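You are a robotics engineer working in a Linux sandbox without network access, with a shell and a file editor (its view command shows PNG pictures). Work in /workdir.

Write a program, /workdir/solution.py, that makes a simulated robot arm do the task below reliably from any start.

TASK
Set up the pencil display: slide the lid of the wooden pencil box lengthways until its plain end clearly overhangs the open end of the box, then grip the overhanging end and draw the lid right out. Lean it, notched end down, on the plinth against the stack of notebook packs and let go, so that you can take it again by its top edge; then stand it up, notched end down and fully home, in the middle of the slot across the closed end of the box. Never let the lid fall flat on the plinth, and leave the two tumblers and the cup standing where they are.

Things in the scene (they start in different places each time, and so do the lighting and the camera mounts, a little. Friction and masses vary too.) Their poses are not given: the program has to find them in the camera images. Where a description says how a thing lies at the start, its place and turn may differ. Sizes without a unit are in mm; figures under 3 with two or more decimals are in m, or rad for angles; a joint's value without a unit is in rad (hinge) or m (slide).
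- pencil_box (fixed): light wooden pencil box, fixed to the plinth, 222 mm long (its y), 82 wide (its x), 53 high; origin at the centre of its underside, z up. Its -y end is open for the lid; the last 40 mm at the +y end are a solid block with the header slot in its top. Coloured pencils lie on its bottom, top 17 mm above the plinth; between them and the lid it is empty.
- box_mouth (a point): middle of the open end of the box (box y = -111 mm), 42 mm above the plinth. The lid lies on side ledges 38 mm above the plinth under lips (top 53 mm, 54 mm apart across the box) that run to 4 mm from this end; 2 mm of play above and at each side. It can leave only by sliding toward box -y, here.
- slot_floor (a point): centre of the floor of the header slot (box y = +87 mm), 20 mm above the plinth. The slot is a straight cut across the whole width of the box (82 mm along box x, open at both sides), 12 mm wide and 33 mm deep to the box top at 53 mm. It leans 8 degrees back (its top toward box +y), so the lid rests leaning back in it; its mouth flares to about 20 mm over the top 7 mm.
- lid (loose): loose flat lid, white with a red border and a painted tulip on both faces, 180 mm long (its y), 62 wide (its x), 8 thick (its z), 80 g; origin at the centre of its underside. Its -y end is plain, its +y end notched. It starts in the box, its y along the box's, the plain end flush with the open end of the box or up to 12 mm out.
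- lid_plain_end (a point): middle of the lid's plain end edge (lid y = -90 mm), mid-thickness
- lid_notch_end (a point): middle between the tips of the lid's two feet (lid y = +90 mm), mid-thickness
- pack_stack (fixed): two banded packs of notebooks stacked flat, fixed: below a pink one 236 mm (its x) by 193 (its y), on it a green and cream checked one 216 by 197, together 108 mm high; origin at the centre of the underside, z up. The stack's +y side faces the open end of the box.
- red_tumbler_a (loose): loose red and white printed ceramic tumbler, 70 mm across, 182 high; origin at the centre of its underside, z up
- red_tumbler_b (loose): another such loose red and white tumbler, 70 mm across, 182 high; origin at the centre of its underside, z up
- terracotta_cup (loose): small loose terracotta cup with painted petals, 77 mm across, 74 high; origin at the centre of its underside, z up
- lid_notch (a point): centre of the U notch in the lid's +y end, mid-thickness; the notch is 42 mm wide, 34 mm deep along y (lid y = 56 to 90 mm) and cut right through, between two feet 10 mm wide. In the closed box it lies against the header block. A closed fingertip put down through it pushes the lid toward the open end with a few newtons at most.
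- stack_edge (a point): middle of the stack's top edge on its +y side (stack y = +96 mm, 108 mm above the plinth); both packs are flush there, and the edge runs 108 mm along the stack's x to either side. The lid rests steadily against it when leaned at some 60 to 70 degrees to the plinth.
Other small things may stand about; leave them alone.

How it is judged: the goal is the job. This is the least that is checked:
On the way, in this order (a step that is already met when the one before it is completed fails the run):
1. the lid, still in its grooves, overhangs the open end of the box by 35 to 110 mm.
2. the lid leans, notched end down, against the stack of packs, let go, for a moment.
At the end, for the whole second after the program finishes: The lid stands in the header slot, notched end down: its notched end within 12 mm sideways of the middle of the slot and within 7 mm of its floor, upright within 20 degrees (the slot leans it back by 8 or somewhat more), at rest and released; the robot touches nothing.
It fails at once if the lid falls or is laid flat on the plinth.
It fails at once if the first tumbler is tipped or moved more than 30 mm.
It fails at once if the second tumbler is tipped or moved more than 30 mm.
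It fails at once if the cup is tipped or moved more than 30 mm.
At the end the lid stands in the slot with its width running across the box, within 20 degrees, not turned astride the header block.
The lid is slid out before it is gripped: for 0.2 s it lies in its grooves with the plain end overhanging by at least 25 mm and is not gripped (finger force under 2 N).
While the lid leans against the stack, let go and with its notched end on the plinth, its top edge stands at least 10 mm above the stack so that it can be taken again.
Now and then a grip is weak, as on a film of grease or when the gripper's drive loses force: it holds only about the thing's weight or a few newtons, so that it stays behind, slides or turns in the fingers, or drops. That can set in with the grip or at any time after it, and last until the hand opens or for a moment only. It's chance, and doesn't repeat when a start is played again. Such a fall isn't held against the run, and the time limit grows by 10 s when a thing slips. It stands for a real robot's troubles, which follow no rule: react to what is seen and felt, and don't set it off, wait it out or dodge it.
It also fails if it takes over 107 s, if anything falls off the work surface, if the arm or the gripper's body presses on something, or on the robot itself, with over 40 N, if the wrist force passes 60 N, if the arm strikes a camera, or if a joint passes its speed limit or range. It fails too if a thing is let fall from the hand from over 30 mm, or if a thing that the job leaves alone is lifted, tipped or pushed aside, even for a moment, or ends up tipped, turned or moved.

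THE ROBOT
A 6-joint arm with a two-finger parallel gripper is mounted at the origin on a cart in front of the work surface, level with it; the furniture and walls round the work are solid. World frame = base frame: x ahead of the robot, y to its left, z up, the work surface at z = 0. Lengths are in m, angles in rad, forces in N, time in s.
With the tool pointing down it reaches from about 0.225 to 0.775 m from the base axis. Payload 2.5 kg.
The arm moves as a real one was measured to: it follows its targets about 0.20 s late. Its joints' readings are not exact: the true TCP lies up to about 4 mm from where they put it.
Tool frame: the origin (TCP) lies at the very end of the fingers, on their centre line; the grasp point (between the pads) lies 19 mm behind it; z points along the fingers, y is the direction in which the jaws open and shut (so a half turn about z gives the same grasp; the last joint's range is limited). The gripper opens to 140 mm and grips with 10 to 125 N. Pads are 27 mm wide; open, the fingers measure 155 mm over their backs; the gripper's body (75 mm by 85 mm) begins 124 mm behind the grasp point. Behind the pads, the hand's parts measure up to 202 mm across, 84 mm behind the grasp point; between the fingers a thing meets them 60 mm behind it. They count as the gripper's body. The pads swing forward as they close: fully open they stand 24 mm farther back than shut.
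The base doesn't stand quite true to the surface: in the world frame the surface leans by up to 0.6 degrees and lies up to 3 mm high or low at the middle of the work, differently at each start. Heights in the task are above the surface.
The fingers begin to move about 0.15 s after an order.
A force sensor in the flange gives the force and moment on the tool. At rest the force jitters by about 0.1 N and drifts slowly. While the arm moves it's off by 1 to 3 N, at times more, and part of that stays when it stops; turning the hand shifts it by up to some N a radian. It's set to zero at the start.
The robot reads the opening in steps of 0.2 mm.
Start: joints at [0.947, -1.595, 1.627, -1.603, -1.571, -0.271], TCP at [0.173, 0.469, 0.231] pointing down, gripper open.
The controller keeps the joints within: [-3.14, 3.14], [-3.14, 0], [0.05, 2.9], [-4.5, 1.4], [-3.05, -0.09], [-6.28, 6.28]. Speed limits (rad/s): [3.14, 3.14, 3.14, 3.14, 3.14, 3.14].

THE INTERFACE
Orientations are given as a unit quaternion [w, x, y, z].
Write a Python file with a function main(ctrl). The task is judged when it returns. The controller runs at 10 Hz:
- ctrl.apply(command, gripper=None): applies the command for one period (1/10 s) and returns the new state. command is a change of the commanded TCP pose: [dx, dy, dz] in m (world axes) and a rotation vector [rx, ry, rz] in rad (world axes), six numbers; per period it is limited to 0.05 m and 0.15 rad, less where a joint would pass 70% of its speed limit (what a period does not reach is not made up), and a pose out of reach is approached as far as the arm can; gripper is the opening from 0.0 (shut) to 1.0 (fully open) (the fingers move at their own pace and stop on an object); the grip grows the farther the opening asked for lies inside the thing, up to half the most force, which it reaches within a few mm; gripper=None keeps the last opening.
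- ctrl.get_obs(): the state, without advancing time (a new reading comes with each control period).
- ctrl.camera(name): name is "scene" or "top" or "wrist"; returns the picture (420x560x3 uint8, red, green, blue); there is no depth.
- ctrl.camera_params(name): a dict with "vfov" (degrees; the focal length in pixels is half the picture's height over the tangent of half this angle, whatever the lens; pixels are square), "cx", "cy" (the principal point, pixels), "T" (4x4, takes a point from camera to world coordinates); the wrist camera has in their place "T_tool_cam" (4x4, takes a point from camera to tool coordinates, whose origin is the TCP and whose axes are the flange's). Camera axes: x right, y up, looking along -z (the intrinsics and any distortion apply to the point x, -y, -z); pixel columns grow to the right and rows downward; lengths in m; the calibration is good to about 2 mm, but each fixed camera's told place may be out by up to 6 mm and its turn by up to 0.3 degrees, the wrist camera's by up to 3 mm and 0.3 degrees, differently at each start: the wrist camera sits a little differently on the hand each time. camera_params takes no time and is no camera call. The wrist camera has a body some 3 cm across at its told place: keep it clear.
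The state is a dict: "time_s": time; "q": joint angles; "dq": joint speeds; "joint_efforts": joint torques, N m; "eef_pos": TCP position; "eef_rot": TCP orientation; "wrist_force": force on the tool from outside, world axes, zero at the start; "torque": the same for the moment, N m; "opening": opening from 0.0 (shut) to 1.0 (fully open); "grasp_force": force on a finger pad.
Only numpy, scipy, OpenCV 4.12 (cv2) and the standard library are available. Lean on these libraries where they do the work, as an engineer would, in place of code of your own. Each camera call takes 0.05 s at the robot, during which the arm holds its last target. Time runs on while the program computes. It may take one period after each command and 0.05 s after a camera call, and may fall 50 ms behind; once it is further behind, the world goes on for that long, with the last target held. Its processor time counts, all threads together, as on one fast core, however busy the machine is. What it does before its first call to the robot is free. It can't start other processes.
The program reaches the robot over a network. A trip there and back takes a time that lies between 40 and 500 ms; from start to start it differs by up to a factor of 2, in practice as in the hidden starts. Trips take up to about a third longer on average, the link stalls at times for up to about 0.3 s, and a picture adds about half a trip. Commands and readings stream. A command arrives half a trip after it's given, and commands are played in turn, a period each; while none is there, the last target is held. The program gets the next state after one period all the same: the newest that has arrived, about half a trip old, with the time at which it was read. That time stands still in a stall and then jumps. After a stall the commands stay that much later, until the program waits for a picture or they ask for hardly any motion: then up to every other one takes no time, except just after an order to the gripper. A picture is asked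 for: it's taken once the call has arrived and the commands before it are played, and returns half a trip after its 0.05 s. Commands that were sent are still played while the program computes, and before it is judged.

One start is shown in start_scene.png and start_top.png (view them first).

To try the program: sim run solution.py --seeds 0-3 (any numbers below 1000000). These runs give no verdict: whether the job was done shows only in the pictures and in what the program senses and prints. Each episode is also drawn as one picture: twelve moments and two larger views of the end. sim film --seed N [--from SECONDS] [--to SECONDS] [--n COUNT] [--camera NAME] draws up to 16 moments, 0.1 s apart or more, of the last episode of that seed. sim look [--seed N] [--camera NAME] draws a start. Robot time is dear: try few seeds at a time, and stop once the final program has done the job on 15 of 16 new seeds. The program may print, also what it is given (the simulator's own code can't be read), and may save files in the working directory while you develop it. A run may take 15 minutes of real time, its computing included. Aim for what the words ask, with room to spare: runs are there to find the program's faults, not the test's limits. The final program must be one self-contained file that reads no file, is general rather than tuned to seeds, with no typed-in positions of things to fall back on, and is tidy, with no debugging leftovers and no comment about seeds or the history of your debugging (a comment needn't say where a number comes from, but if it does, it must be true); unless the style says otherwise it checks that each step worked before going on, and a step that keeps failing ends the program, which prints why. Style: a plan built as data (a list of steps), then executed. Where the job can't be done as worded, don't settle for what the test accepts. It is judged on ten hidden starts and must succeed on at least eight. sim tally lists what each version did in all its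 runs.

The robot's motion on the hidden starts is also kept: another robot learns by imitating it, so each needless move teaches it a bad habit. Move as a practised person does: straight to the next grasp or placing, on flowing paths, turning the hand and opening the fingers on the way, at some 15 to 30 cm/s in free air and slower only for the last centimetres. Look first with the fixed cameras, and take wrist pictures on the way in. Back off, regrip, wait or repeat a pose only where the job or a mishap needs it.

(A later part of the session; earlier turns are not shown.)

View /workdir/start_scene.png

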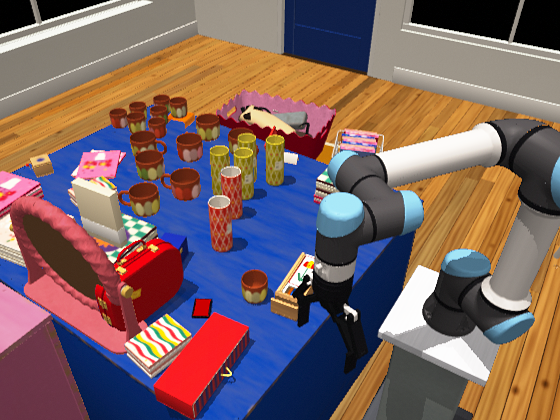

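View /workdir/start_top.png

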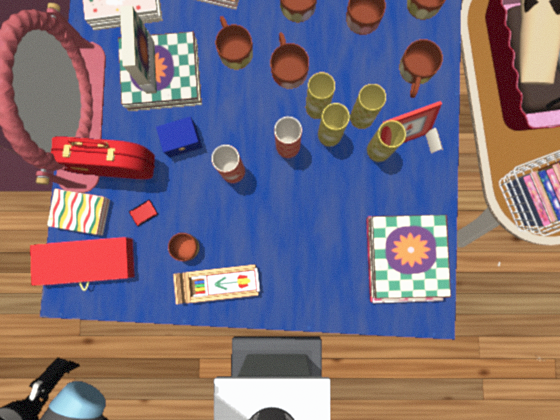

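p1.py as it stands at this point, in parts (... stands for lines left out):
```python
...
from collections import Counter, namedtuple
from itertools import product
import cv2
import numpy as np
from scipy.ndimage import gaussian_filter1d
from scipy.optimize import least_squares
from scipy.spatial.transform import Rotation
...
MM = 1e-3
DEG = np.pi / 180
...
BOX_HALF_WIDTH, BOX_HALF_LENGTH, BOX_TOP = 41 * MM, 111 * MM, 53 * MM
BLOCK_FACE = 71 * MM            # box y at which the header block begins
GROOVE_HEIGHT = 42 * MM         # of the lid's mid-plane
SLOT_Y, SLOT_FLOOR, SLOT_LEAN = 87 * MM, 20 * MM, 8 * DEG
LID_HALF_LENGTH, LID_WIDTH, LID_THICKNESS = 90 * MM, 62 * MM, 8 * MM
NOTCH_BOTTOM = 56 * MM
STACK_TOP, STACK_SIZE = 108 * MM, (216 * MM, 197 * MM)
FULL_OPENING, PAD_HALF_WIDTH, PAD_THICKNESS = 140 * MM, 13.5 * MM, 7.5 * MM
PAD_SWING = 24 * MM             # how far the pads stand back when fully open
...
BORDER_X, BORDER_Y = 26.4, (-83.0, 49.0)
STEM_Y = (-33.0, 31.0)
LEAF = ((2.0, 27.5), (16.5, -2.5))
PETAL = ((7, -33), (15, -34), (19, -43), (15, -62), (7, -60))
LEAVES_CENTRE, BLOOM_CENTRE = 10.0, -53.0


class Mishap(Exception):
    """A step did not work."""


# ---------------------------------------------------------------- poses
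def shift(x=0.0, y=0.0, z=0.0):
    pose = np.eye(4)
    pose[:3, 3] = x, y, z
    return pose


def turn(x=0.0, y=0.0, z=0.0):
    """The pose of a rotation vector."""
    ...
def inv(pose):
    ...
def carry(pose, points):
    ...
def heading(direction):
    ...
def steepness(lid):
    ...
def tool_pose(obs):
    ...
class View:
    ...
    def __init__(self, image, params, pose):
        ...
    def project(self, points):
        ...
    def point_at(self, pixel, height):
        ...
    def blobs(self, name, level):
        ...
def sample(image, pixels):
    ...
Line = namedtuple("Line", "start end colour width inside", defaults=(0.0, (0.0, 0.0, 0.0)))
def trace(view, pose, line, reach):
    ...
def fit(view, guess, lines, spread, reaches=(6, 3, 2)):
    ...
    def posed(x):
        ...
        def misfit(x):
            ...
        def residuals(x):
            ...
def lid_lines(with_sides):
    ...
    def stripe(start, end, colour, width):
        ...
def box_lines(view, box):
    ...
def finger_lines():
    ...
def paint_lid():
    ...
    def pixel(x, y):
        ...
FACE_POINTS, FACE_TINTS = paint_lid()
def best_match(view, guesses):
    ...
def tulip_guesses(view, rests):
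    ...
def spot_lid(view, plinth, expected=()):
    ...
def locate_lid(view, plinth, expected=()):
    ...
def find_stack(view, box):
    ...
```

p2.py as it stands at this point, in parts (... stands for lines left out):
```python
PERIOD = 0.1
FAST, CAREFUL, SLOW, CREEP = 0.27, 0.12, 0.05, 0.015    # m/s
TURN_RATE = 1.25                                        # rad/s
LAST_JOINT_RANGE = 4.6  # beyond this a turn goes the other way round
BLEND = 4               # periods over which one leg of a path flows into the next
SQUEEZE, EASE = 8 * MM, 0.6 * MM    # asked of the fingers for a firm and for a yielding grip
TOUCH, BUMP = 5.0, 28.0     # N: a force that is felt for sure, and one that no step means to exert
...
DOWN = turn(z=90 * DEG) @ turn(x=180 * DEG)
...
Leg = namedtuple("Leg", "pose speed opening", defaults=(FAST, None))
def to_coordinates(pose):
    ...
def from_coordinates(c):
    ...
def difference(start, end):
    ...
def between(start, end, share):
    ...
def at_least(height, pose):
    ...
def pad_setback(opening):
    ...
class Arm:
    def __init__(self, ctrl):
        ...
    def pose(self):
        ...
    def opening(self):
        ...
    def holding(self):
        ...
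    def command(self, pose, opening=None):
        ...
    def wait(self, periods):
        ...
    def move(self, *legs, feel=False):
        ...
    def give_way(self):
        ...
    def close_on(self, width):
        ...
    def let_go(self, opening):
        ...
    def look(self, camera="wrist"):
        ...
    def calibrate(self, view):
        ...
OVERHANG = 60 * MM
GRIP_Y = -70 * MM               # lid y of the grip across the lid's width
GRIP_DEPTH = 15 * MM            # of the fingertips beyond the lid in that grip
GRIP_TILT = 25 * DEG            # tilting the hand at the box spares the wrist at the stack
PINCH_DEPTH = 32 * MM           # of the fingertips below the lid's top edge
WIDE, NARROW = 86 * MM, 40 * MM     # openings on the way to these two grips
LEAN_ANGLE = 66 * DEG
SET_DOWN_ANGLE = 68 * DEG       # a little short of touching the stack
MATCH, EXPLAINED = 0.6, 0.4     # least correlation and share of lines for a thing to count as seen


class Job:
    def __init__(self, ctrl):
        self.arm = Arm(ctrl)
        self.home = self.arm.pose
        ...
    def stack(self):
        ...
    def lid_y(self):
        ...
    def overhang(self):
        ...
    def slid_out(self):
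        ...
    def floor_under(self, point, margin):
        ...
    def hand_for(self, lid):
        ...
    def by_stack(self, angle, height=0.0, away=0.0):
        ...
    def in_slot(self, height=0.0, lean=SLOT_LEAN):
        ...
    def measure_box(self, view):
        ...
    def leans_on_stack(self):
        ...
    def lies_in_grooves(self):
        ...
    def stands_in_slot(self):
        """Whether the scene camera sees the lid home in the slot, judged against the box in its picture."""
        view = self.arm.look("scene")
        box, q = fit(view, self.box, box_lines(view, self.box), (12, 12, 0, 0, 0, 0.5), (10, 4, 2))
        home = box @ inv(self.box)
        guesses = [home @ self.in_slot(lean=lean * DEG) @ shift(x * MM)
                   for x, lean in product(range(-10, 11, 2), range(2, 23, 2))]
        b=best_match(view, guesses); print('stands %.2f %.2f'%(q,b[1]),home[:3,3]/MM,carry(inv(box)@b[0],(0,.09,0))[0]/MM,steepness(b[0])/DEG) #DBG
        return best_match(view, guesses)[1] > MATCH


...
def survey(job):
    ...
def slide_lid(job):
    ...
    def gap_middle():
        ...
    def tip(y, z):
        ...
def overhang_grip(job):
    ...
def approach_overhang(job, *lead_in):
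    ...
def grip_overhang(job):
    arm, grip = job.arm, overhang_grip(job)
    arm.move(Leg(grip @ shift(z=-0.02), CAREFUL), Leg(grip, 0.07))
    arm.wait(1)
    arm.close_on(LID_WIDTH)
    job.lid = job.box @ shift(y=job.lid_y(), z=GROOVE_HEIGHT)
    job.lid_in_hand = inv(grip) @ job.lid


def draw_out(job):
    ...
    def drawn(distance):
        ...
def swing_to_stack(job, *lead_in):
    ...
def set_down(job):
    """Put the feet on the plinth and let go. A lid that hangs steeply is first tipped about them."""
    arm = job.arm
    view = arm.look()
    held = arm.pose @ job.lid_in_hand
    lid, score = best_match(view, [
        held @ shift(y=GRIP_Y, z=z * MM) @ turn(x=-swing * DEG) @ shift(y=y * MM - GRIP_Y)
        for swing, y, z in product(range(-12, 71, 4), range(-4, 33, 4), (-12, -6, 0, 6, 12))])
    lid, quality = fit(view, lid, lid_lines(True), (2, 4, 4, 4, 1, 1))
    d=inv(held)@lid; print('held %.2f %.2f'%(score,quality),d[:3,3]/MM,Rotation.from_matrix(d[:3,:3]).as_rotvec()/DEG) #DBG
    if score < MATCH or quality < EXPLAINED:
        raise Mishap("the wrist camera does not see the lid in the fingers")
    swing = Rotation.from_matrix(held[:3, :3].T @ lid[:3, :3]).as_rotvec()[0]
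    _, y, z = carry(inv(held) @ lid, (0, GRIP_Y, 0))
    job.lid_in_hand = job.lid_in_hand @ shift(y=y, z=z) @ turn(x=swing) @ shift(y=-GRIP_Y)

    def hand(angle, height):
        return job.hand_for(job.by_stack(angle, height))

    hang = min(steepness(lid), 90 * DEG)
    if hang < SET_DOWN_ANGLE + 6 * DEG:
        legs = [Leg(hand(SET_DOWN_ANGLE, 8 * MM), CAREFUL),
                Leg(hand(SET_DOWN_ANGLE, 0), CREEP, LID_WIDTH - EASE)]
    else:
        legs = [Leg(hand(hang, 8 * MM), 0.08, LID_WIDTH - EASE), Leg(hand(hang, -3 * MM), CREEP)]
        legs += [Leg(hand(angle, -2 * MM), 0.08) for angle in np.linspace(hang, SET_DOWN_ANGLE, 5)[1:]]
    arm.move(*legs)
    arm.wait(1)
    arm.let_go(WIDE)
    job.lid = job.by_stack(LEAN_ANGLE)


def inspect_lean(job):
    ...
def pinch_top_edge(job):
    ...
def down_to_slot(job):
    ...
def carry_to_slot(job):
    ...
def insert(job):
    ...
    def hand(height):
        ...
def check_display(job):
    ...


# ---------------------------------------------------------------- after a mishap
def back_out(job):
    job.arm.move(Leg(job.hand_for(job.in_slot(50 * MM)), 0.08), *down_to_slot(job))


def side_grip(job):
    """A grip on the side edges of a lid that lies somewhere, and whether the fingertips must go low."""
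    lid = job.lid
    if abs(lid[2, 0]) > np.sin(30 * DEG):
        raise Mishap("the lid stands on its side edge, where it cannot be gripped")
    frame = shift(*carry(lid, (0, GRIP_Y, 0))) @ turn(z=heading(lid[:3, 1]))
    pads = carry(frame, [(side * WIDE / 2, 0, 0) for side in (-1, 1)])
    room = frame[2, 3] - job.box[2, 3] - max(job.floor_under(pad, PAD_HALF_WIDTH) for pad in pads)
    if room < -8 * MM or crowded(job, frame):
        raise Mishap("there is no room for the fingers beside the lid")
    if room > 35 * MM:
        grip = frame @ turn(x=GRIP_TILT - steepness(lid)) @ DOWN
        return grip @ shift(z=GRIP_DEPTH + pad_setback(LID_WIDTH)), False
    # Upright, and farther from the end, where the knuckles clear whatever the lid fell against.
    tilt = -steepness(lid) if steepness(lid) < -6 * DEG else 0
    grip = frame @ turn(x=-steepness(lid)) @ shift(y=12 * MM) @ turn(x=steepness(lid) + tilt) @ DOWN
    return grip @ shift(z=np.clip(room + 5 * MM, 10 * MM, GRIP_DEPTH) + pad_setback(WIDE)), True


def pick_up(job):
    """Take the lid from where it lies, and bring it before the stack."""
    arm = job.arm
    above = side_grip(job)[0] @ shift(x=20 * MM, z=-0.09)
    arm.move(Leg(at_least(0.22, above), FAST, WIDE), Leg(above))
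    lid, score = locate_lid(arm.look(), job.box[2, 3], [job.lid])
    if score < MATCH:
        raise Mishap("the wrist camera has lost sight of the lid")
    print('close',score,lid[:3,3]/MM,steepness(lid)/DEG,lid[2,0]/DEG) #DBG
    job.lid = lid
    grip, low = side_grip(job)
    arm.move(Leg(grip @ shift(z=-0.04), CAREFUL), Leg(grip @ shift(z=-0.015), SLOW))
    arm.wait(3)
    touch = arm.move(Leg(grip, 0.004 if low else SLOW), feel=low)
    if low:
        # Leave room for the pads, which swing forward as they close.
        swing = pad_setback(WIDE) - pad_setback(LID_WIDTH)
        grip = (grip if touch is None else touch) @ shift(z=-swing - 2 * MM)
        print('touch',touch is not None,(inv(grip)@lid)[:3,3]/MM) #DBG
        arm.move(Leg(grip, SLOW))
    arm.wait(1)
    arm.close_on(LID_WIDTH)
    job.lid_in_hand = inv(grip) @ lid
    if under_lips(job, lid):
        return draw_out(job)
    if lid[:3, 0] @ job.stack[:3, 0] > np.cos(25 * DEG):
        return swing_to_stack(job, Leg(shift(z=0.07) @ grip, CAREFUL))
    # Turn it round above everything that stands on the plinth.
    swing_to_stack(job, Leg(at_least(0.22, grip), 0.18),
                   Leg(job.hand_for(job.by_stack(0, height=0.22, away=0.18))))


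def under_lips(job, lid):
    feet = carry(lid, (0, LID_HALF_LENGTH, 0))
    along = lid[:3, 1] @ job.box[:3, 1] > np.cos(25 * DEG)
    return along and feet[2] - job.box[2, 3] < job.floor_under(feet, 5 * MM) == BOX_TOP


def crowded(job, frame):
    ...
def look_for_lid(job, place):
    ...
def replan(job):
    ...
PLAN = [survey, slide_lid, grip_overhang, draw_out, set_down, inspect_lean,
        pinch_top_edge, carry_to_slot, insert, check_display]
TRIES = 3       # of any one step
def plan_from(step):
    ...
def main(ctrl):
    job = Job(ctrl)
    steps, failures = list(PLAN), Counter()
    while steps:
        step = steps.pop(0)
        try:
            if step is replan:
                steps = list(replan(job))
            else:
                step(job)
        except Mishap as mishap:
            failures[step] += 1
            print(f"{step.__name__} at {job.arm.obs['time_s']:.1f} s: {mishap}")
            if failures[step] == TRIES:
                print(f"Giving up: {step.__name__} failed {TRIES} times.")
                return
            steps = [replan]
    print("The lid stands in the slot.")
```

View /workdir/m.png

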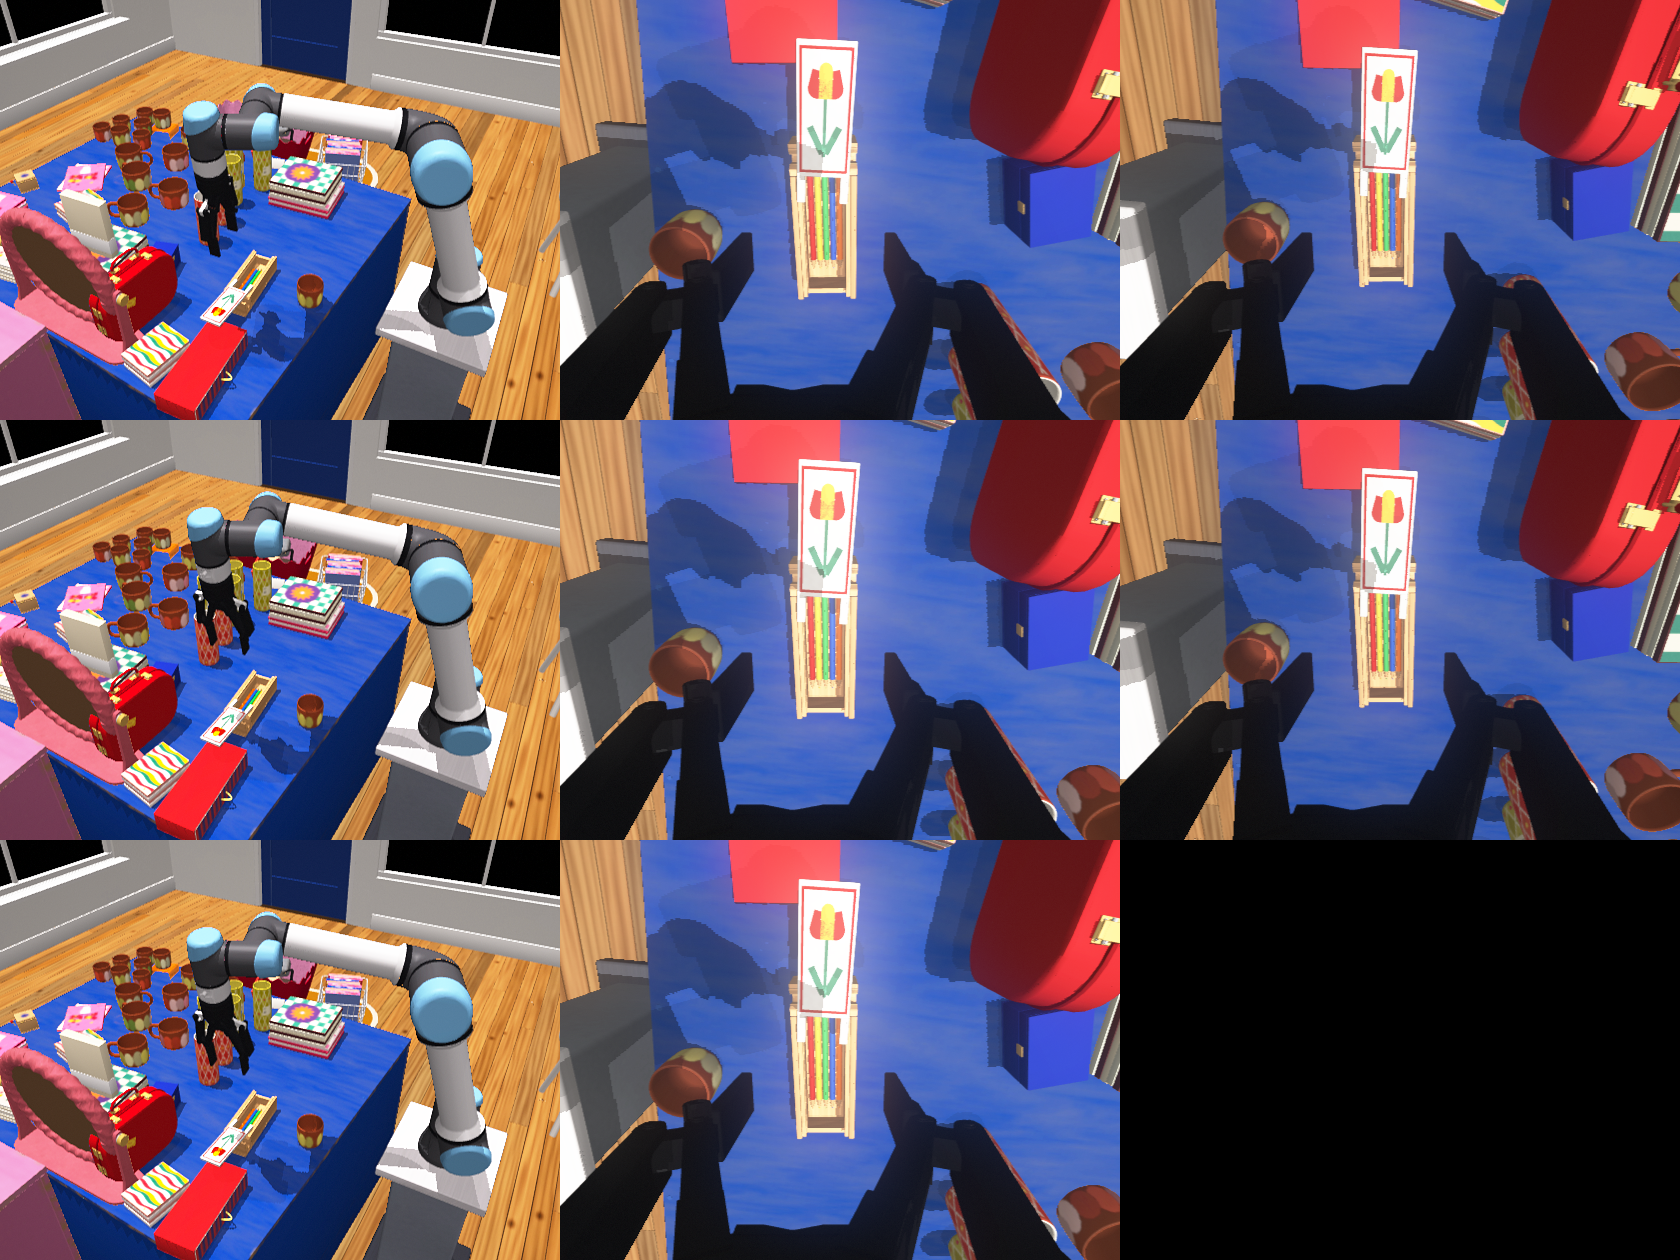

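```bash
cd /workdir; python3 - <<'E'
s=open('p1.py').read()
def rep(a,b):
    global s
    assert s.count(a)==1,a
    s=s.replace(a,b)
rep('''    """A step did not work."""
''','''    """A step did not work."""


class DeadEnd(Mishap):
    """A step cannot work, however often it is tried."""
''')
open('p1.py','w').write(s)
s=open('p2.py').read()
a=s.index("def side_grip"); b=s.index("def pick_up")
s=s[:a]+'''def side_grip(job):
    """The open pads square beside a lid that lies somewhere, at the first place with room for them."""
    lid = job.lid
    if abs(lid[2, 0]) > np.sin(25 * DEG):
        raise DeadEnd("the lid stands on its side edge, where it cannot be gripped")
    tilt = -steepness(lid) if abs(steepness(lid)) > 6 * DEG else 0
    for y in (-58 * MM, -40 * MM, -22 * MM):
        frame = shift(*carry(lid, (0, y, 0))) @ turn(z=heading(lid[:3, 1]))
        pads = carry(frame, [(side * WIDE / 2, 0, 0) for side in (-1, 1)])
        floor = job.box[2, 3] + max(job.floor_under(pad, PAD_HALF_WIDTH + 5 * MM) for pad in pads)
        if frame[2, 3] > floor - 5 * MM and not crowded(job, frame):
            return frame @ turn(x=tilt) @ DOWN @ shift(z=LID_THICKNESS + pad_setback(WIDE))
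    raise DeadEnd("there is no room for the fingers beside the lid")


'''+s[b:]
rep("side_grip(job)[0] @","side_grip(job) @")
a=s.index("    grip, low = side_grip(job)"); b=s.index("    arm.wait(1)\n    arm.close_on(LID_WIDTH)\n    job.lid_in_hand = inv(grip) @ lid")
s=s[:a]+'''    grip = side_grip(job)
    arm.move(Leg(grip @ shift(z=-0.04), CAREFUL), Leg(grip @ shift(z=-0.012), SLOW))
    arm.wait(3)
    touch = arm.move(Leg(grip, 0.004), feel=True)
    # Leave room below for the pads, which swing forward as they close.
    swing = pad_setback(WIDE) - pad_setback(LID_WIDTH)
    grip = (grip if touch is None else touch) @ shift(z=-swing - 2 * MM)
    arm.move(Leg(grip, SLOW))
'''+s[b:]
rep("    return along and feet[2] - job.box[2, 3] < job.floor_under(feet, 5 * MM) == BOX_TOP",
"    over_box = job.floor_under(feet, 5 * MM) == BOX_TOP\n    return along and over_box and feet[2] - job.box[2, 3] < GROOVE_HEIGHT + LID_THICKNESS")
rep('''            if failures[step] == TRIES:
                print(f"Giving up: {step.__name__} failed {TRIES} times.")''','''            if failures[step] == TRIES or isinstance(mishap, DeadEnd):
                print(f"Giving up, because {mishap}.")''')
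rep("        return best_match(view, guesses)[1] > MATCH","        return best_match(view, guesses)[1] > DISTANT_MATCH")
rep("MATCH, EXPLAINED = 0.6, 0.4     # least correlation and share of lines for a thing to count as seen","MATCH, DISTANT_MATCH = 0.6, 0.45    # least correlation for the lid's print to count as seen\nEXPLAINED = 0.4                 # least share of its lines for a thing to count as seen")
open('p2.py','w').write(s)
E
(cat p1.py p2.py wrap.py hook.py; echo "CASES={'6051':('draw_out',19,5,63),'5713':('carry_to_slot',21,4,9.3)}") > dev.py; sim run dev.py --seeds 0,7,9 | grep -v -e 'cal ' -e retake -e 'box 0'
```

```text
seed 0: ran (26.18 s, 0.44 s of it while the program computed)
  peaks (forces smoothed over 0.04 s; joint_speed as a share of its limit): {'wrist_N': 7.19, 'joint_speed': 0.39}
  printed:
    held 0.90 0.98 [0.61 1.28 1.5 ] [-0.84  0.05 -0.28]
    leaning 0.90 [ 1.45 -1.33  3.88] [ 0.26 -0.05 -0.08] foot [-3.41 51.46  2.94]
    slot 1.00 [-0.12  2.64  0.  ]
    stands 0.96 0.75 [-13.76   2.05   0.  ] -4.945594530375632e-16 106.0
    The lid stands in the slot.
    key 2810
seed 7: ran (39.3 s, 0.82 s of it while the program computed)
  peaks (forces smoothed over 0.04 s; joint_speed as a share of its limit): {'wrist_N': 24.35, 'joint_speed': 0.4}
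  printed:
    INJECT ('draw_out', 19, 5, 63)
    held 0.16 0.19 [  0.55 -43.1  -69.57] [-64.46  -0.58   0.31]
    set_down at 11.8 s: the wrist camera does not see the lid in the fingers
    lookout 0.90903133 (array([ 517.05, -133.35,   10.81]), np.float64(-3.891368592752109), np.float64(-5.53215009417512))
    close 0.8866238 [ 515.85 -137.09    5.89] -2.477849941994418 0.3886842859027954
    held 0.93 1.00 [-0.1  -0.04  0.31] [-1.29  0.21  0.27]
    leaning 0.89 [ 0.45 -1.22  1.12] [ 1.29 -0.47 -0.38] foot [-18.06  50.49   2.33]
    slot 1.00 [-0.23  1.23  0.  ]
    stands 0.93 0.82 [-10.01   4.57   0.  ] 1.10886492925457e-13 106.0
    The lid stands in the slot.
    key 6051
seed 9: ran (54.57 s, 0.97 s of it while the program computed)
  peaks (forces smoothed over 0.04 s; joint_speed as a share of its limit): {'wrist_N': 8.93, 'joint_speed': 0.51}
  printed:
    held 0.92 1.00 [0.41 1.77 1.31] [-1.14  0.06 -0.22]
    leaning 0.86 [ 1.49 -3.25  3.71] [ 1.32 -0.09  0.11] foot [-19.15  52.08   5.27]
    INJECT ('carry_to_slot', 21, 4, 9.3)
    carry_to_slot at 20.1 s: the lid slipped out of the fingers
    stands 0.89 0.01 [-6.28  7.01  0.  ] 9.999999999999897 103.99999999999999
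    lookout 0.88251734 (array([524.24, 330.66,  63.85]), np.float64(5.934296048638515), np.float64(-172.42821227230445))
    close 0.87826115 [524.83 329.99  64.99] 0.95999846651471 -0.6521196434001187
    held 0.92 0.99 [-0.09 -0.07 -2.09] [-1.7  -0.16 -0.  ]
    leaning 0.87 [ 1.51 -3.67  3.22] [ 0.63 -0.06  0.23] foot [-19.31  50.45   5.03]
    slot 1.00 [0.91 1.36 0.  ]
    stands 0.87 0.84 [-7.13  5.82  0.  ] 2.000000000000113 106.0
    The lid stands in the slot.
    key 5713
seed 0 drawn, picture: /workdir/pics/film_30_0.png
seed 7 drawn, picture: /workdir/pics/film_30_7.png
seed 9 drawn, picture: /workdir/pics/film_30_9.png
3 run
```

```bash
cd /workdir; cat p1.py p2.py | grep -v '#DBG' | sed 's/box, q = fit(view, self.box/box, _ = fit(view, self.box/' > solution.py; python3 -m pyflakes solution.py 2>/dev/null; awk 'length>110{print FILENAME": "FNR": "length}' solution.py; sed -n '275,$p' solution.py
```

```text
solution.py: 849: 114
    score = cross / np.sqrt(np.maximum(seen_power * model_power, 1e-3))
    score *= np.minimum(1, count / (0.7 * len(FACE_POINTS)))
    return guesses[score.argmax()], score.max()


def tulip_guesses(view, rests):
    """Lid poses that put the print on a green and a yellow patch of the picture.

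    `rests` lists the ways the lid may lie, as (height of its centre, steepness).
    """
    guesses = []
    span = (LEAVES_CENTRE - BLOOM_CENTRE) * MM
    greens = view.blobs("green", 0.05)
    yellows = np.r_[view.blobs("yellow", 0.3), view.blobs("yellow", 0.42)]     # in shade and in glare
    for height, angle in rests:
        leaves, blooms = (
            np.reshape([view.point_at(p, height - y * MM * np.sin(angle) + 4 * MM * np.cos(angle))
                        for p in pixels], (-1, 3))
            for pixels, y in ((greens, LEAVES_CENTRE), (yellows, BLOOM_CENTRE)))
        distances = np.linalg.norm(leaves[:, None] - blooms, axis=2)
        for i, j in np.argwhere(np.abs(distances - span) < 0.2 * span):
            guesses.append(shift(*leaves[i]) @ turn(z=heading(leaves[i] - blooms[j])) @ turn(x=-angle)
                           @ shift(y=-LEAVES_CENTRE * MM, z=-4 * MM))
    return guesses


def spot_lid(view, plinth, expected=()):
    """The rough pose of a lid that lies flat or propped up anywhere, and how well it matches."""
    rests = [(height, 0) for height in (4 * MM, GROOVE_HEIGHT, BOX_TOP + 4 * MM, STACK_TOP + 4 * MM)]
    rests += [(4 * MM + LID_HALF_LENGTH * abs(np.sin(a * DEG)), a * DEG)
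              for a in (-36, -24, -12, 12, 24, 36, 48, 58, 66, 74, 82)]
    guesses = tulip_guesses(view, [(plinth + height, a) for height, a in rests])
    lid, _ = best_match(view, [*expected, *guesses])
    if lid is None:
        return None, 0.0
    nudges = product((-2, 0, 2), range(-8, 9, 2), (-30, 0, 30), (-3, 0, 3))
    return best_match(view, [lid @ shift(x * MM, y * MM) @ turn(y=roll * DEG, z=yaw * DEG)
                             for x, y, roll, yaw in nudges])


def locate_lid(view, plinth, expected=()):
    """The same, but exact; this needs a close view."""
    lid, _ = spot_lid(view, plinth, expected)
    if lid is None:
        return None, 0.0
    for reaches in ((8, 4), (4, 2)):
        lid, quality = fit(view, lid, lid_lines(True), (10, 10, 30, 20, 20, 5), reaches)
    return best_match(view, [lid] if quality > 0.3 else [])


def find_stack(view, box):
    """The frame at the foot of the stack's side that faces the box, y toward the box."""
    r, g, b = cv2.split(view.rgb)
    squares = ((g - r > 0.17 * g) & (g > b)).astype(np.uint8)
    squares = cv2.morphologyEx(squares, cv2.MORPH_OPEN, np.ones((3, 3)))
    count, labels = cv2.connectedComponents(cv2.dilate(squares, np.ones((23, 23))))
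    for label in range(1, count):
        pixels = np.argwhere((labels == label) & (squares > 0))[:, ::-1]
        rim = [view.point_at(p, STACK_TOP)[:2] for p in cv2.convexHull(pixels.astype(np.int32))[:, 0]]
        centre, size, angle = cv2.minAreaRect(np.float32(rim))
        ahead = carry(inv(box), (*centre, 0))[1] < -BOX_HALF_LENGTH
        if ahead and np.allclose(sorted(size), sorted(STACK_SIZE), atol=30 * MM):
            box_yaw = heading(box[:3, 1])
            yaw = box_yaw + (angle * DEG - box_yaw + np.pi / 4) % (np.pi / 2) - np.pi / 4
            return shift(*centre) @ turn(z=yaw) @ shift(y=STACK_SIZE[1] / 2)
    raise Mishap("the stack of packs is not to be seen")


# ---------------------------------------------------------------- the arm
PERIOD = 0.1
FAST, CAREFUL, SLOW, CREEP = 0.27, 0.12, 0.05, 0.015    # m/s
TURN_RATE = 1.25                                        # rad/s
LAST_JOINT_RANGE = 4.6  # beyond this a turn goes the other way round
BLEND = 4               # periods over which one leg of a path flows into the next
SQUEEZE, EASE = 8 * MM, 0.6 * MM    # asked of the fingers for a firm and for a yielding grip
TOUCH, BUMP = 5.0, 28.0     # N: a force that is felt for sure, and one that no step means to exert

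# The tool pointing down, jaws along x and the wrist camera toward +y.
DOWN = turn(z=90 * DEG) @ turn(x=180 * DEG)

# One stretch of a path. The fingers are ordered to `opening` as it begins.
Leg = namedtuple("Leg", "pose speed opening", defaults=(FAST, None))


def to_coordinates(pose):
    """Position, tilt and spin of the tool, in which paths are blended."""
    axis = np.cross((0, 0, -1), pose[:3, 2])
    tilt = axis / np.sinc(np.arccos(np.clip(-pose[2, 2], -1, 1)) / np.pi)
    return np.r_[pose[:3, 3], tilt[:2], heading((turn(*-tilt) @ pose)[:3, 0])]


def from_coordinates(c):
    return shift(*c[:3]) @ turn(*c[3:5]) @ turn(z=c[5]) @ DOWN


def difference(start, end):
    """The change of coordinates from one pose to another, the short way round."""
    change = to_coordinates(end) - to_coordinates(start)
    change[5] = (change[5] + np.pi) % (2 * np.pi) - np.pi
    return change


def between(start, end, share):
    return from_coordinates(to_coordinates(start) + share * difference(start, end))


def at_least(height, pose):
    """The pose, raised to a height if it is lower."""
    return shift(z=max(height - pose[2, 3], 0)) @ pose


def pad_setback(opening):
    """How far behind the TCP the fingertips stand."""
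    return PAD_SWING * (opening / FULL_OPENING) ** 2.3


class Arm:
    def __init__(self, ctrl):
        self.ctrl = ctrl
        self.obs = ctrl.get_obs()
        self.target = tool_pose(self.obs)
        self.wrist_params = ctrl.camera_params("wrist")
        self.camera_mount = self.wrist_params["T_tool_cam"]
        self.held_width = None      # what should be between the pads

    @property
    def pose(self):
        return tool_pose(self.obs)

    @property
    def opening(self):
        return self.obs["opening"] * FULL_OPENING

    def holding(self):
        return self.held_width is not None and -5 * MM < self.opening - self.held_width < 2 * MM

    def command(self, pose, opening=None):
        spin = Rotation.from_matrix(pose[:3, :3] @ self.target[:3, :3].T).as_rotvec()
        self.obs = self.ctrl.apply(np.r_[pose[:3, 3] - self.target[:3, 3], spin],
                                   None if opening is None else opening / FULL_OPENING)
        self.target = pose

    def wait(self, periods):
        for _ in range(periods):
            self.command(self.target)

    def move(self, *legs, feel=False):
        """Flow through the legs; raises Mishap on a bump or if the lid leaves the fingers.

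        With `feel`, stops at the first touch from below and returns the pose at which it came.
        """
        knots = np.array([to_coordinates(p) for p in (self.target, *(leg.pose for leg in legs))])
        knots[:, 5] = np.unwrap(knots[:, 5])
        last_joint = self.obs["q"][5] - (knots[:, 5] - knots[0, 5])
        unwind = np.abs(last_joint) > LAST_JOINT_RANGE
        knots[1:, 5] += (2 * np.pi * np.sign(last_joint) * unwind)[1:]
        durations = [max(np.linalg.norm(step[:3]) / leg.speed, np.linalg.norm(step[3:]) / TURN_RATE, 1e-3)
                     for step, leg in zip(np.diff(knots, axis=0), legs)]
        ticks = np.r_[0, np.cumsum(durations)] / PERIOD
        clock = np.arange(1 - BLEND, np.ceil(ticks[-1]) + BLEND)
        path = np.stack([np.convolve(np.interp(clock, ticks, k), np.ones(BLEND) / BLEND, "valid")
                         for k in knots.T], axis=1)[1:]
        orders = {min(round(tick + BLEND / 2) if tick else 0, len(path) - 1): leg.opening
                  for tick, leg in zip(ticks, legs) if leg.opening is not None}
        free_force = self.obs["wrist_force"]
        limit = max(BUMP, np.linalg.norm(free_force) + TOUCH)
        for i, point in enumerate(path):
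            self.command(from_coordinates(point), orders.get(i))
            if self.held_width and not self.holding():
                raise Mishap("the lid slipped out of the fingers")
            if feel and self.obs["wrist_force"][2] - free_force[2] > TOUCH:
                return self.give_way()
            if np.linalg.norm(self.obs["wrist_force"]) > limit:
                self.give_way()
                raise Mishap("the hand bumped into something")
        return None

    def give_way(self):
        """Take back the travel that was commanded beyond the pose last read, and let the force go."""
        start, end = self.target, self.pose
        change = difference(start, end)
        periods = int(max(np.linalg.norm(change[:3]) / 0.03, np.linalg.norm(change[3:]) / 0.12)) + 1
        for i in range(periods):
            self.command(between(start, end, (i + 1) / periods))
        self.wait(4)
        return end

    def close_on(self, width):
        """Grip something that wide; a grip that feels slack is taken anew."""
        for _ in range(2):
            self.command(self.target, max(width - SQUEEZE, 0))
            self.held_width, slack = width, 0
            for _ in range(20):
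                self.wait(1)
                if self.holding() and self.obs["grasp_force"] > 8:
                    return
                slack += self.holding()
                if slack > 5 or self.opening < width - 5 * MM:
                    break
            if not self.holding():
                raise Mishap("the fingers did not close on the lid")
            self.let_go(width + 15 * MM)
            self.wait(6)
        raise Mishap("the fingers have no force")

    def let_go(self, opening):
        self.held_width = None
        self.command(self.target, opening)
        self.wait(2)

    def look(self, camera="wrist"):
        if camera != "wrist":
            params = self.ctrl.camera_params(camera)
            return View(self.ctrl.camera(camera), params, params["T"])
        # The picture counts only if the reading that goes with it shows that the arm has arrived.
        self.wait(2)
        for _ in range(3):
            image = self.ctrl.camera("wrist")
            self.obs = self.ctrl.get_obs()
            lag = difference(self.pose, self.target)
            if np.linalg.norm(lag[:3]) < 1.5 * MM and np.linalg.norm(lag[3:]) < 0.5 * DEG:
                break
            self.wait(1)
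        # The reading may be a little older than the picture.
        return View(image, self.wrist_params, between(self.pose, self.target, 0.5) @ self.camera_mount)

    def calibrate(self, view):
        """Correct the wrist camera's mount by where the open fingers appear in its picture."""
        tool = view.pose @ inv(self.camera_mount)
        fingers, quality = fit(view, tool, finger_lines(), (3, 3, 3, 0.2, 0.2, 0.2))
        if quality > 0.6:
            self.camera_mount = inv(fingers) @ view.pose
            view.pose = tool @ self.camera_mount


# ---------------------------------------------------------------- what is known of the scene
OVERHANG = 60 * MM
GRIP_Y = -70 * MM               # lid y of the grip across the lid's width
GRIP_DEPTH = 15 * MM            # of the fingertips beyond the lid in that grip
GRIP_TILT = 25 * DEG            # tilting the hand at the box spares the wrist at the stack
PINCH_DEPTH = 32 * MM           # of the fingertips below the lid's top edge
WIDE, NARROW = 86 * MM, 40 * MM     # openings on the way to these two grips
LEAN_ANGLE = 66 * DEG
SET_DOWN_ANGLE = 68 * DEG       # a little short of touching the stack
MATCH, DISTANT_MATCH = 0.6, 0.45    # least correlation for the lid's print to count as seen
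EXPLAINED = 0.4                 # least share of its lines for a thing to count as seen


class Job:
    def __init__(self, ctrl):
        self.arm = Arm(ctrl)
        self.home = self.arm.pose
        self.overview = None        # the first picture of the top camera
        self.box = self.lid = None
        self.stack_in_box = None    # kept relative to the box, so that camera errors cancel
        self.lid_in_hand = None
        self.heights = []           # of the box, one per wrist picture
        self.leaned = False

    @property
    def stack(self):
        return self.box @ self.stack_in_box

    def lid_y(self):
        """Where the lid's centre is along the box."""
        return (inv(self.box) @ self.lid)[1, 3]

    def overhang(self):
        return LID_HALF_LENGTH - BOX_HALF_LENGTH - self.lid_y()

    def slid_out(self):
        return self.overhang() > OVERHANG - 10 * MM

    def floor_under(self, point, margin):
        """The height of the plinth, the box or the stack, whichever is highest near a point."""
        x, y, _ = carry(inv(self.box), point)
        if abs(x) < BOX_HALF_WIDTH + margin and abs(y) < BOX_HALF_LENGTH + margin:
            return BOX_TOP
        x, y, _ = carry(inv(self.stack), point)
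        if abs(x) < STACK_SIZE[0] / 2 + margin and -STACK_SIZE[1] - margin < y < margin:
            return STACK_TOP
        return 0.0

    def hand_for(self, lid):
        """The tool pose that brings the held lid to a pose."""
        return lid @ inv(self.lid_in_hand)

    def by_stack(self, angle, height=0.0, away=0.0):
        """The lid in line with the box, its feet where they belong for leaning on the stack."""
        along = np.clip(carry(inv(self.stack_in_box), (0, self.stack_in_box[1, 3], 0))[0], -0.05, 0.05)
        return (self.stack @ shift(along, STACK_TOP / np.tan(LEAN_ANGLE) + away, height)
                @ turn(x=-angle) @ shift(y=-LID_HALF_LENGTH, z=LID_THICKNESS / 2))

    def in_slot(self, height=0.0, lean=SLOT_LEAN):
        """The lid in line with the slot, its feet a height above the floor."""
        return (self.box @ shift(y=SLOT_Y, z=SLOT_FLOOR) @ turn(x=-90 * DEG - lean)
                @ shift(y=-LID_HALF_LENGTH - height))

    def measure_box(self, view):
        """Refine the box, and the lid in its grooves, from a wrist picture."""
        lid, score = best_match(view, [self.lid @ shift(x * MM, y * MM)
                                       for x, y in product(range(-15, 16, 3), range(-21, 22, 3))])
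        lid, lid_quality = fit(view, lid, lid_lines(False), (4, 4, 4, 0, 0, 2), (4, 2))
        if score < MATCH or lid_quality < EXPLAINED:
            raise Mishap("the wrist camera does not see the lid in the box")
        # A slope of the plinth misleads views from the two ends in opposite ways.
        self.heights.append(lid[2, 3] - GROOVE_HEIGHT)
        height = np.mean(self.heights)
        lid[:3, 3] = view.point_at(view.project(lid[:3, 3]), height + GROOVE_HEIGHT)
        box = self.box @ shift(x=(inv(self.box) @ lid)[0, 3], z=height - self.box[2, 3])
        box, box_quality = fit(view, box, box_lines(view, box), (3, 8, 0, 0, 0, 1), (12, 3, 2))
        if box_quality < EXPLAINED:
            raise Mishap("the wrist camera does not see the box")
        self.box, self.lid = box, lid

    def leans_on_stack(self):
        foot = carry(inv(self.stack) @ self.lid, (0, LID_HALF_LENGTH, 0))
        facing = self.lid[:3, 0] @ self.stack[:3, 0] > np.cos(20 * DEG)
        return (facing and 55 * DEG < steepness(self.lid) < 88 * DEG
                and abs(foot[0]) < STACK_SIZE[0] / 2 and 0 < foot[1] < 0.09 and foot[2] < 0.025)

    def lies_in_grooves(self):
        lid = inv(self.box) @ self.lid
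        square = Rotation.from_matrix(lid[:3, :3]).magnitude() < 8 * DEG
        return (square and abs(lid[0, 3]) < 8 * MM and abs(lid[2, 3] - GROOVE_HEIGHT) < 8 * MM
                and -8 * MM < self.overhang() < 110 * MM)

    def stands_in_slot(self):
        """Whether the scene camera sees the lid home in the slot, judged against the box in its picture."""
        view = self.arm.look("scene")
        box, _ = fit(view, self.box, box_lines(view, self.box), (12, 12, 0, 0, 0, 0.5), (10, 4, 2))
        home = box @ inv(self.box)
        guesses = [home @ self.in_slot(lean=lean * DEG) @ shift(x * MM)
                   for x, lean in product(range(-10, 11, 2), range(2, 23, 2))]
        return best_match(view, guesses)[1] > DISTANT_MATCH


# ---------------------------------------------------------------- the steps
def survey(job):
    view = job.overview = job.arm.look("top")
    lid, score = best_match(view, tulip_guesses(view, [(GROOVE_HEIGHT, 0)]))
    if score < MATCH:
        raise Mishap("the top camera does not see the lid")
    box = lid @ shift(y=BOX_HALF_LENGTH - LID_HALF_LENGTH, z=-GROOVE_HEIGHT)
    box, quality = fit(view, box, box_lines(view, box), (5, 10, 0, 0, 0, 5))
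    if quality < EXPLAINED:
        raise Mishap("the top camera does not see the box")
    job.stack_in_box = inv(box) @ find_stack(view, box)
    job.box, job.lid = box, box @ shift(y=(inv(box) @ lid)[1, 3], z=GROOVE_HEIGHT)


def slide_lid(job):
    """Put the closed fingertips down through the notch and push the lid out."""
    arm = job.arm

    def gap_middle():
        return (BLOCK_FACE + job.lid_y() + NOTCH_BOTTOM) / 2

    def tip(y, z):
        return job.box @ shift(y=y, z=z) @ DOWN

    # Look from short of the notch: the joints' play would spoil a correction that turns back.
    arm.move(Leg(shift(x=-10 * MM, y=12 * MM) @ tip(gap_middle(), 0.15), FAST, FULL_OPENING))
    view = arm.look()
    arm.calibrate(view)
    job.measure_box(view)
    start, depth = gap_middle(), 32 * MM
    job.lid = job.lid @ shift(y=job.overhang() - OVERHANG)
    end = job.lid_y() + NOTCH_BOTTOM + PAD_HALF_WIDTH
    approach_overhang(job,
                      Leg(tip(start, 0.075), 0.11, 0.0), Leg(tip(start, depth), 0.07),
                      Leg(tip(start - 3 * MM, depth), 0.02), Leg(tip(end, depth), 0.09),
                      Leg(tip(end, 0.075), CAREFUL))


def overhang_grip(job):
    """Pads on the lid's side edges near its plain end, square to the grooves."""
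    return (job.box @ shift(y=job.lid_y() + GRIP_Y, z=GROOVE_HEIGHT) @ turn(x=GRIP_TILT) @ DOWN
            @ shift(z=GRIP_DEPTH + pad_setback(LID_WIDTH)))


def approach_overhang(job, *lead_in):
    job.arm.move(*lead_in, Leg(overhang_grip(job) @ shift(z=-0.06), FAST, WIDE))
    job.measure_box(job.arm.look())
    if not job.slid_out():
        raise Mishap("the lid did not slide out far enough")


def grip_overhang(job):
    arm, grip = job.arm, overhang_grip(job)
    arm.move(Leg(grip @ shift(z=-0.02), CAREFUL), Leg(grip, 0.07))
    arm.wait(1)
    arm.close_on(LID_WIDTH)
    job.lid = job.box @ shift(y=job.lid_y(), z=GROOVE_HEIGHT)
    job.lid_in_hand = inv(grip) @ job.lid


def draw_out(job):
    """Draw the lid along the grooves, just off the ledges, and swing it up before the stack."""
    def drawn(distance):
        return shift(*(-job.box[:3, 1] * distance + (0, 0, 1 * MM))) @ job.arm.target

    travel = max(2 * LID_HALF_LENGTH - job.overhang(), 0) + 14 * MM
    swing_to_stack(job, Leg(drawn(10 * MM), CAREFUL), Leg(drawn(travel), CAREFUL))


def swing_to_stack(job, *lead_in):
    """The hand rises early, so that a lid that has swung down in the fingers clears the plinth."""
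    start = lead_in[-1].pose if lead_in else job.arm.target
    end = job.hand_for(job.by_stack(SET_DOWN_ANGLE, height=25 * MM, away=35 * MM))
    job.arm.move(*lead_in, Leg(at_least(end[2, 3] - 15 * MM, between(start, end, 0.45))), Leg(end))


def set_down(job):
    """Put the feet on the plinth and let go. A lid that hangs steeply is first tipped about them."""
    arm = job.arm
    view = arm.look()
    held = arm.pose @ job.lid_in_hand
    lid, score = best_match(view, [
        held @ shift(y=GRIP_Y, z=z * MM) @ turn(x=-swing * DEG) @ shift(y=y * MM - GRIP_Y)
        for swing, y, z in product(range(-12, 71, 4), range(-4, 33, 4), (-12, -6, 0, 6, 12))])
    lid, quality = fit(view, lid, lid_lines(True), (2, 4, 4, 4, 1, 1))
    if score < MATCH or quality < EXPLAINED:
        raise Mishap("the wrist camera does not see the lid in the fingers")
    swing = Rotation.from_matrix(held[:3, :3].T @ lid[:3, :3]).as_rotvec()[0]
    _, y, z = carry(inv(held) @ lid, (0, GRIP_Y, 0))
    job.lid_in_hand = job.lid_in_hand @ shift(y=y, z=z) @ turn(x=swing) @ shift(y=-GRIP_Y)

    def hand(angle, height):
        return job.hand_for(job.by_stack(angle, height))

    hang = min(steepness(lid), 90 * DEG)
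    if hang < SET_DOWN_ANGLE + 6 * DEG:
        legs = [Leg(hand(SET_DOWN_ANGLE, 8 * MM), CAREFUL),
                Leg(hand(SET_DOWN_ANGLE, 0), CREEP, LID_WIDTH - EASE)]
    else:
        legs = [Leg(hand(hang, 8 * MM), 0.08, LID_WIDTH - EASE), Leg(hand(hang, -3 * MM), CREEP)]
        legs += [Leg(hand(angle, -2 * MM), 0.08) for angle in np.linspace(hang, SET_DOWN_ANGLE, 5)[1:]]
    arm.move(*legs)
    arm.wait(1)
    arm.let_go(WIDE)
    job.lid = job.by_stack(LEAN_ANGLE)


def inspect_lean(job):
    """Lift the open hand off the lid, already turning toward the next grip, and see how it leans."""
    above = job.lid @ shift(y=-LID_HALF_LENGTH - 30 * MM, z=5 * MM) @ turn(x=45 * DEG) @ DOWN
    job.arm.move(Leg(above, 0.18))
    view = job.arm.look()
    lid, score = locate_lid(view, job.box[2, 3], [job.by_stack(angle * DEG, 0, away * MM) for angle, away
                                                  in product(range(58, 80, 3), range(-15, 16, 5))])
    if score < MATCH:
        raise Mishap("the wrist camera does not see the lid at the stack")
    job.lid = lid
    if not job.leans_on_stack():
        raise Mishap("the lid is not leaning on the stack")
    job.leaned = True


def pinch_top_edge(job):
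    """The jaws are centred a little off the stack, so that they never press the lid onto it."""
    on_lid = shift(y=PINCH_DEPTH - LID_HALF_LENGTH) @ turn(x=-90 * DEG)
    pinch = job.lid @ shift(z=4 * MM) @ on_lid
    job.arm.move(Leg(pinch @ shift(z=-PINCH_DEPTH - 25 * MM), FAST, NARROW),
                 Leg(pinch @ shift(z=-12 * MM), 0.1), Leg(pinch, SLOW))
    job.arm.wait(1)
    job.arm.close_on(LID_THICKNESS)
    job.lid_in_hand = inv(on_lid)


def down_to_slot(job):
    """Legs that end just above the slot and heading into it, with the joints' play taken up.

    The grip is eased on the way, so that the lid yields in the fingers if it meets anything.
    """
    over = job.hand_for(job.in_slot(80 * MM) @ shift(z=8 * MM))
    return Leg(over), Leg(job.hand_for(job.in_slot(46 * MM)), SLOW, LID_THICKNESS - EASE)


def carry_to_slot(job):
    over, down = down_to_slot(job)
    lifted = shift(*(job.stack[:3, 1] * 8 * MM + (0, 0, 30 * MM))) @ job.arm.target
    middle = at_least(over.pose[2, 3] - 5 * MM, between(lifted, over.pose, 0.5))
    job.arm.move(Leg(lifted, CAREFUL), Leg(middle), over, down)


def insert(job):
    """Aim afresh, since the arm's error differs from pose to pose, and lower the lid home."""
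    arm = job.arm
    view = arm.look()
    box, quality = fit(view, job.box, box_lines(view, job.box), (4, 4, 0, 0, 0, 0.3), (9, 3, 2))
    if quality < EXPLAINED:
        raise Mishap("the wrist camera does not see the box")
    job.box = box

    def hand(height):
        return job.hand_for(job.in_slot(height))

    touch = arm.move(Leg(hand(10 * MM), SLOW), Leg(hand(4 * MM), CREEP), feel=True)
    # A lid that has slid down in the fingers meets the floor early, but not as early as the flare.
    if touch is not None and (inv(touch) @ hand(0))[2, 3] > 20 * MM:
        raise Mishap("the lid caught on the mouth of the slot")
    arm.wait(2)
    arm.let_go(NARROW + 10 * MM)
    job.lid = job.in_slot()
    arm.move(Leg(arm.target @ shift(z=-0.075), 0.18))


def check_display(job):
    if not job.stands_in_slot():
        raise Mishap("the lid is not standing in the slot")


# ---------------------------------------------------------------- after a mishap
def back_out(job):
    job.arm.move(Leg(job.hand_for(job.in_slot(50 * MM)), 0.08), *down_to_slot(job))


def side_grip(job):
    """The open pads square beside a lid that lies somewhere, at the first place with room for them."""
    lid = job.lid
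    if abs(lid[2, 0]) > np.sin(25 * DEG):
        raise DeadEnd("the lid stands on its side edge, where it cannot be gripped")
    tilt = -steepness(lid) if abs(steepness(lid)) > 6 * DEG else 0
    for y in (-58 * MM, -40 * MM, -22 * MM):
        frame = shift(*carry(lid, (0, y, 0))) @ turn(z=heading(lid[:3, 1]))
        pads = carry(frame, [(side * WIDE / 2, 0, 0) for side in (-1, 1)])
        floor = job.box[2, 3] + max(job.floor_under(pad, PAD_HALF_WIDTH + 5 * MM) for pad in pads)
        if frame[2, 3] > floor - 5 * MM and not crowded(job, frame):
            return frame @ turn(x=tilt) @ DOWN @ shift(z=LID_THICKNESS + pad_setback(WIDE))
    raise DeadEnd("there is no room for the fingers beside the lid")


def pick_up(job):
    """Take the lid from where it lies, and bring it before the stack."""
    arm = job.arm
    above = side_grip(job) @ shift(x=20 * MM, z=-0.09)
    arm.move(Leg(at_least(0.22, above), FAST, WIDE), Leg(above))
    lid, score = locate_lid(arm.look(), job.box[2, 3], [job.lid])
    if score < MATCH:
        raise Mishap("the wrist camera has lost sight of the lid")
    job.lid = lid
    grip = side_grip(job)
    arm.move(Leg(grip @ shift(z=-0.04), CAREFUL), Leg(grip @ shift(z=-0.012), SLOW))
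    arm.wait(3)
    touch = arm.move(Leg(grip, 0.004), feel=True)
    # Leave room below for the pads, which swing forward as they close.
    swing = pad_setback(WIDE) - pad_setback(LID_WIDTH)
    grip = (grip if touch is None else touch) @ shift(z=-swing - 2 * MM)
    arm.move(Leg(grip, SLOW))
    arm.wait(1)
    arm.close_on(LID_WIDTH)
    job.lid_in_hand = inv(grip) @ lid
    if under_lips(job, lid):
        return draw_out(job)
    if lid[:3, 0] @ job.stack[:3, 0] > np.cos(25 * DEG):
        return swing_to_stack(job, Leg(shift(z=0.07) @ grip, CAREFUL))
    # Turn it round above everything that stands on the plinth.
    swing_to_stack(job, Leg(at_least(0.22, grip), 0.18),
                   Leg(job.hand_for(job.by_stack(0, height=0.22, away=0.18))))


def under_lips(job, lid):
    feet = carry(lid, (0, LID_HALF_LENGTH, 0))
    along = lid[:3, 1] @ job.box[:3, 1] > np.cos(25 * DEG)
    over_box = job.floor_under(feet, 5 * MM) == BOX_TOP
    return along and over_box and feet[2] - job.box[2, 3] < GROOVE_HEIGHT + LID_THICKNESS


def crowded(job, frame):
    """Whether the first picture shows anything but plinth, box or stack where the hand would go."""
    spots = carry(frame, [(x, y, 0) for x in np.linspace(-0.07, 0.07, 15) for y in (-0.012, 0.012)])
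    spots[:, 2] = 0
    spots = spots[[job.floor_under(spot, 35 * MM) == 0 for spot in spots]]
    return len(spots) > 0 and (sample(job.overview.maps["warm"], job.overview.project(spots)[None]) > 0).sum() > 3


def look_for_lid(job, place):
    """Search with the wrist camera, from above a place; the top camera is asked if that fails."""
    arm = job.arm
    for _ in range(2):
        lookout = (shift(*place[:2], 0.25) @ turn(z=heading(job.box[:3, 1])) @ shift(y=-0.05)
                   @ turn(x=-10 * DEG) @ DOWN)
        arm.move(Leg(lookout))
        lid, score = locate_lid(arm.look(), job.box[2, 3])
        if score > MATCH:
            return lid
        lid, score = spot_lid(arm.look("top"), job.box[2, 3])
        if score < MATCH:
            arm.move(Leg(shift(z=0.03) @ job.home))
            lid, score = spot_lid(arm.look("top"), job.box[2, 3])
        if score < MATCH:
            break
        place = lid[:3, 3]
    raise Mishap("the lid is nowhere to be seen")


def replan(job):
    """Find out how things stand, and return the steps that finish the job from there."""
    arm = job.arm
    if job.box is None:
        return PLAN
    place = job.lid[:3, 3]
    if arm.held_width and job.lid_in_hand is not None:
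        carried = arm.pose @ job.lid_in_hand
        place = carried[:3, 3]
        if arm.holding() and arm.held_width == LID_THICKNESS:
            return [back_out, *plan_from(insert)]
        if arm.holding() and not under_lips(job, carried):
            return [swing_to_stack, *plan_from(set_down)]
    in_box = job.floor_under(arm.pose[:3, 3], 0) == BOX_TOP and arm.pose[2, 3] < 0.07
    arm.let_go(0.0 if in_box else WIDE if arm.opening > NARROW + 10 * MM else NARROW)
    backed = arm.target @ shift(z=-0.04)
    arm.move(Leg(backed, CAREFUL))
    lid, score = locate_lid(arm.look(), job.box[2, 3])
    if score > MATCH:
        job.lid, place = lid, lid[:3, 3]
    if not (score > MATCH and job.lies_in_grooves() and job.slid_out()):
        arm.move(Leg(at_least(0.24, backed), FAST, WIDE))
        if job.leaned and job.stands_in_slot():
            return []
        job.lid = look_for_lid(job, place)
    if job.lies_in_grooves():
        job.lid = job.box @ shift(y=job.lid_y(), z=GROOVE_HEIGHT)
        return [approach_overhang, *plan_from(grip_overhang)] if job.slid_out() else plan_from(slide_lid)
    if job.leans_on_stack():
        return plan_from(inspect_lean)
    return [pick_up, *plan_from(set_down)]


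# ---------------------------------------------------------------- the plan
PLAN = [survey, slide_lid, grip_overhang, draw_out, set_down, inspect_lean,
        pinch_top_edge, carry_to_slot, insert, check_display]
TRIES = 3       # of any one step


def plan_from(step):
    return PLAN[PLAN.index(step):]


def main(ctrl):
    job = Job(ctrl)
    steps, failures = list(PLAN), Counter()
    while steps:
        step = steps.pop(0)
        try:
            if step is replan:
                steps = list(replan(job))
            else:
                step(job)
        except Mishap as mishap:
            failures[step] += 1
            print(f"{step.__name__} at {job.arm.obs['time_s']:.1f} s: {mishap}")
            if failures[step] == TRIES or isinstance(mishap, DeadEnd):
                print(f"Giving up, because {mishap}.")
                return
            steps = [replan]
    print("The lid stands in the slot.")
```

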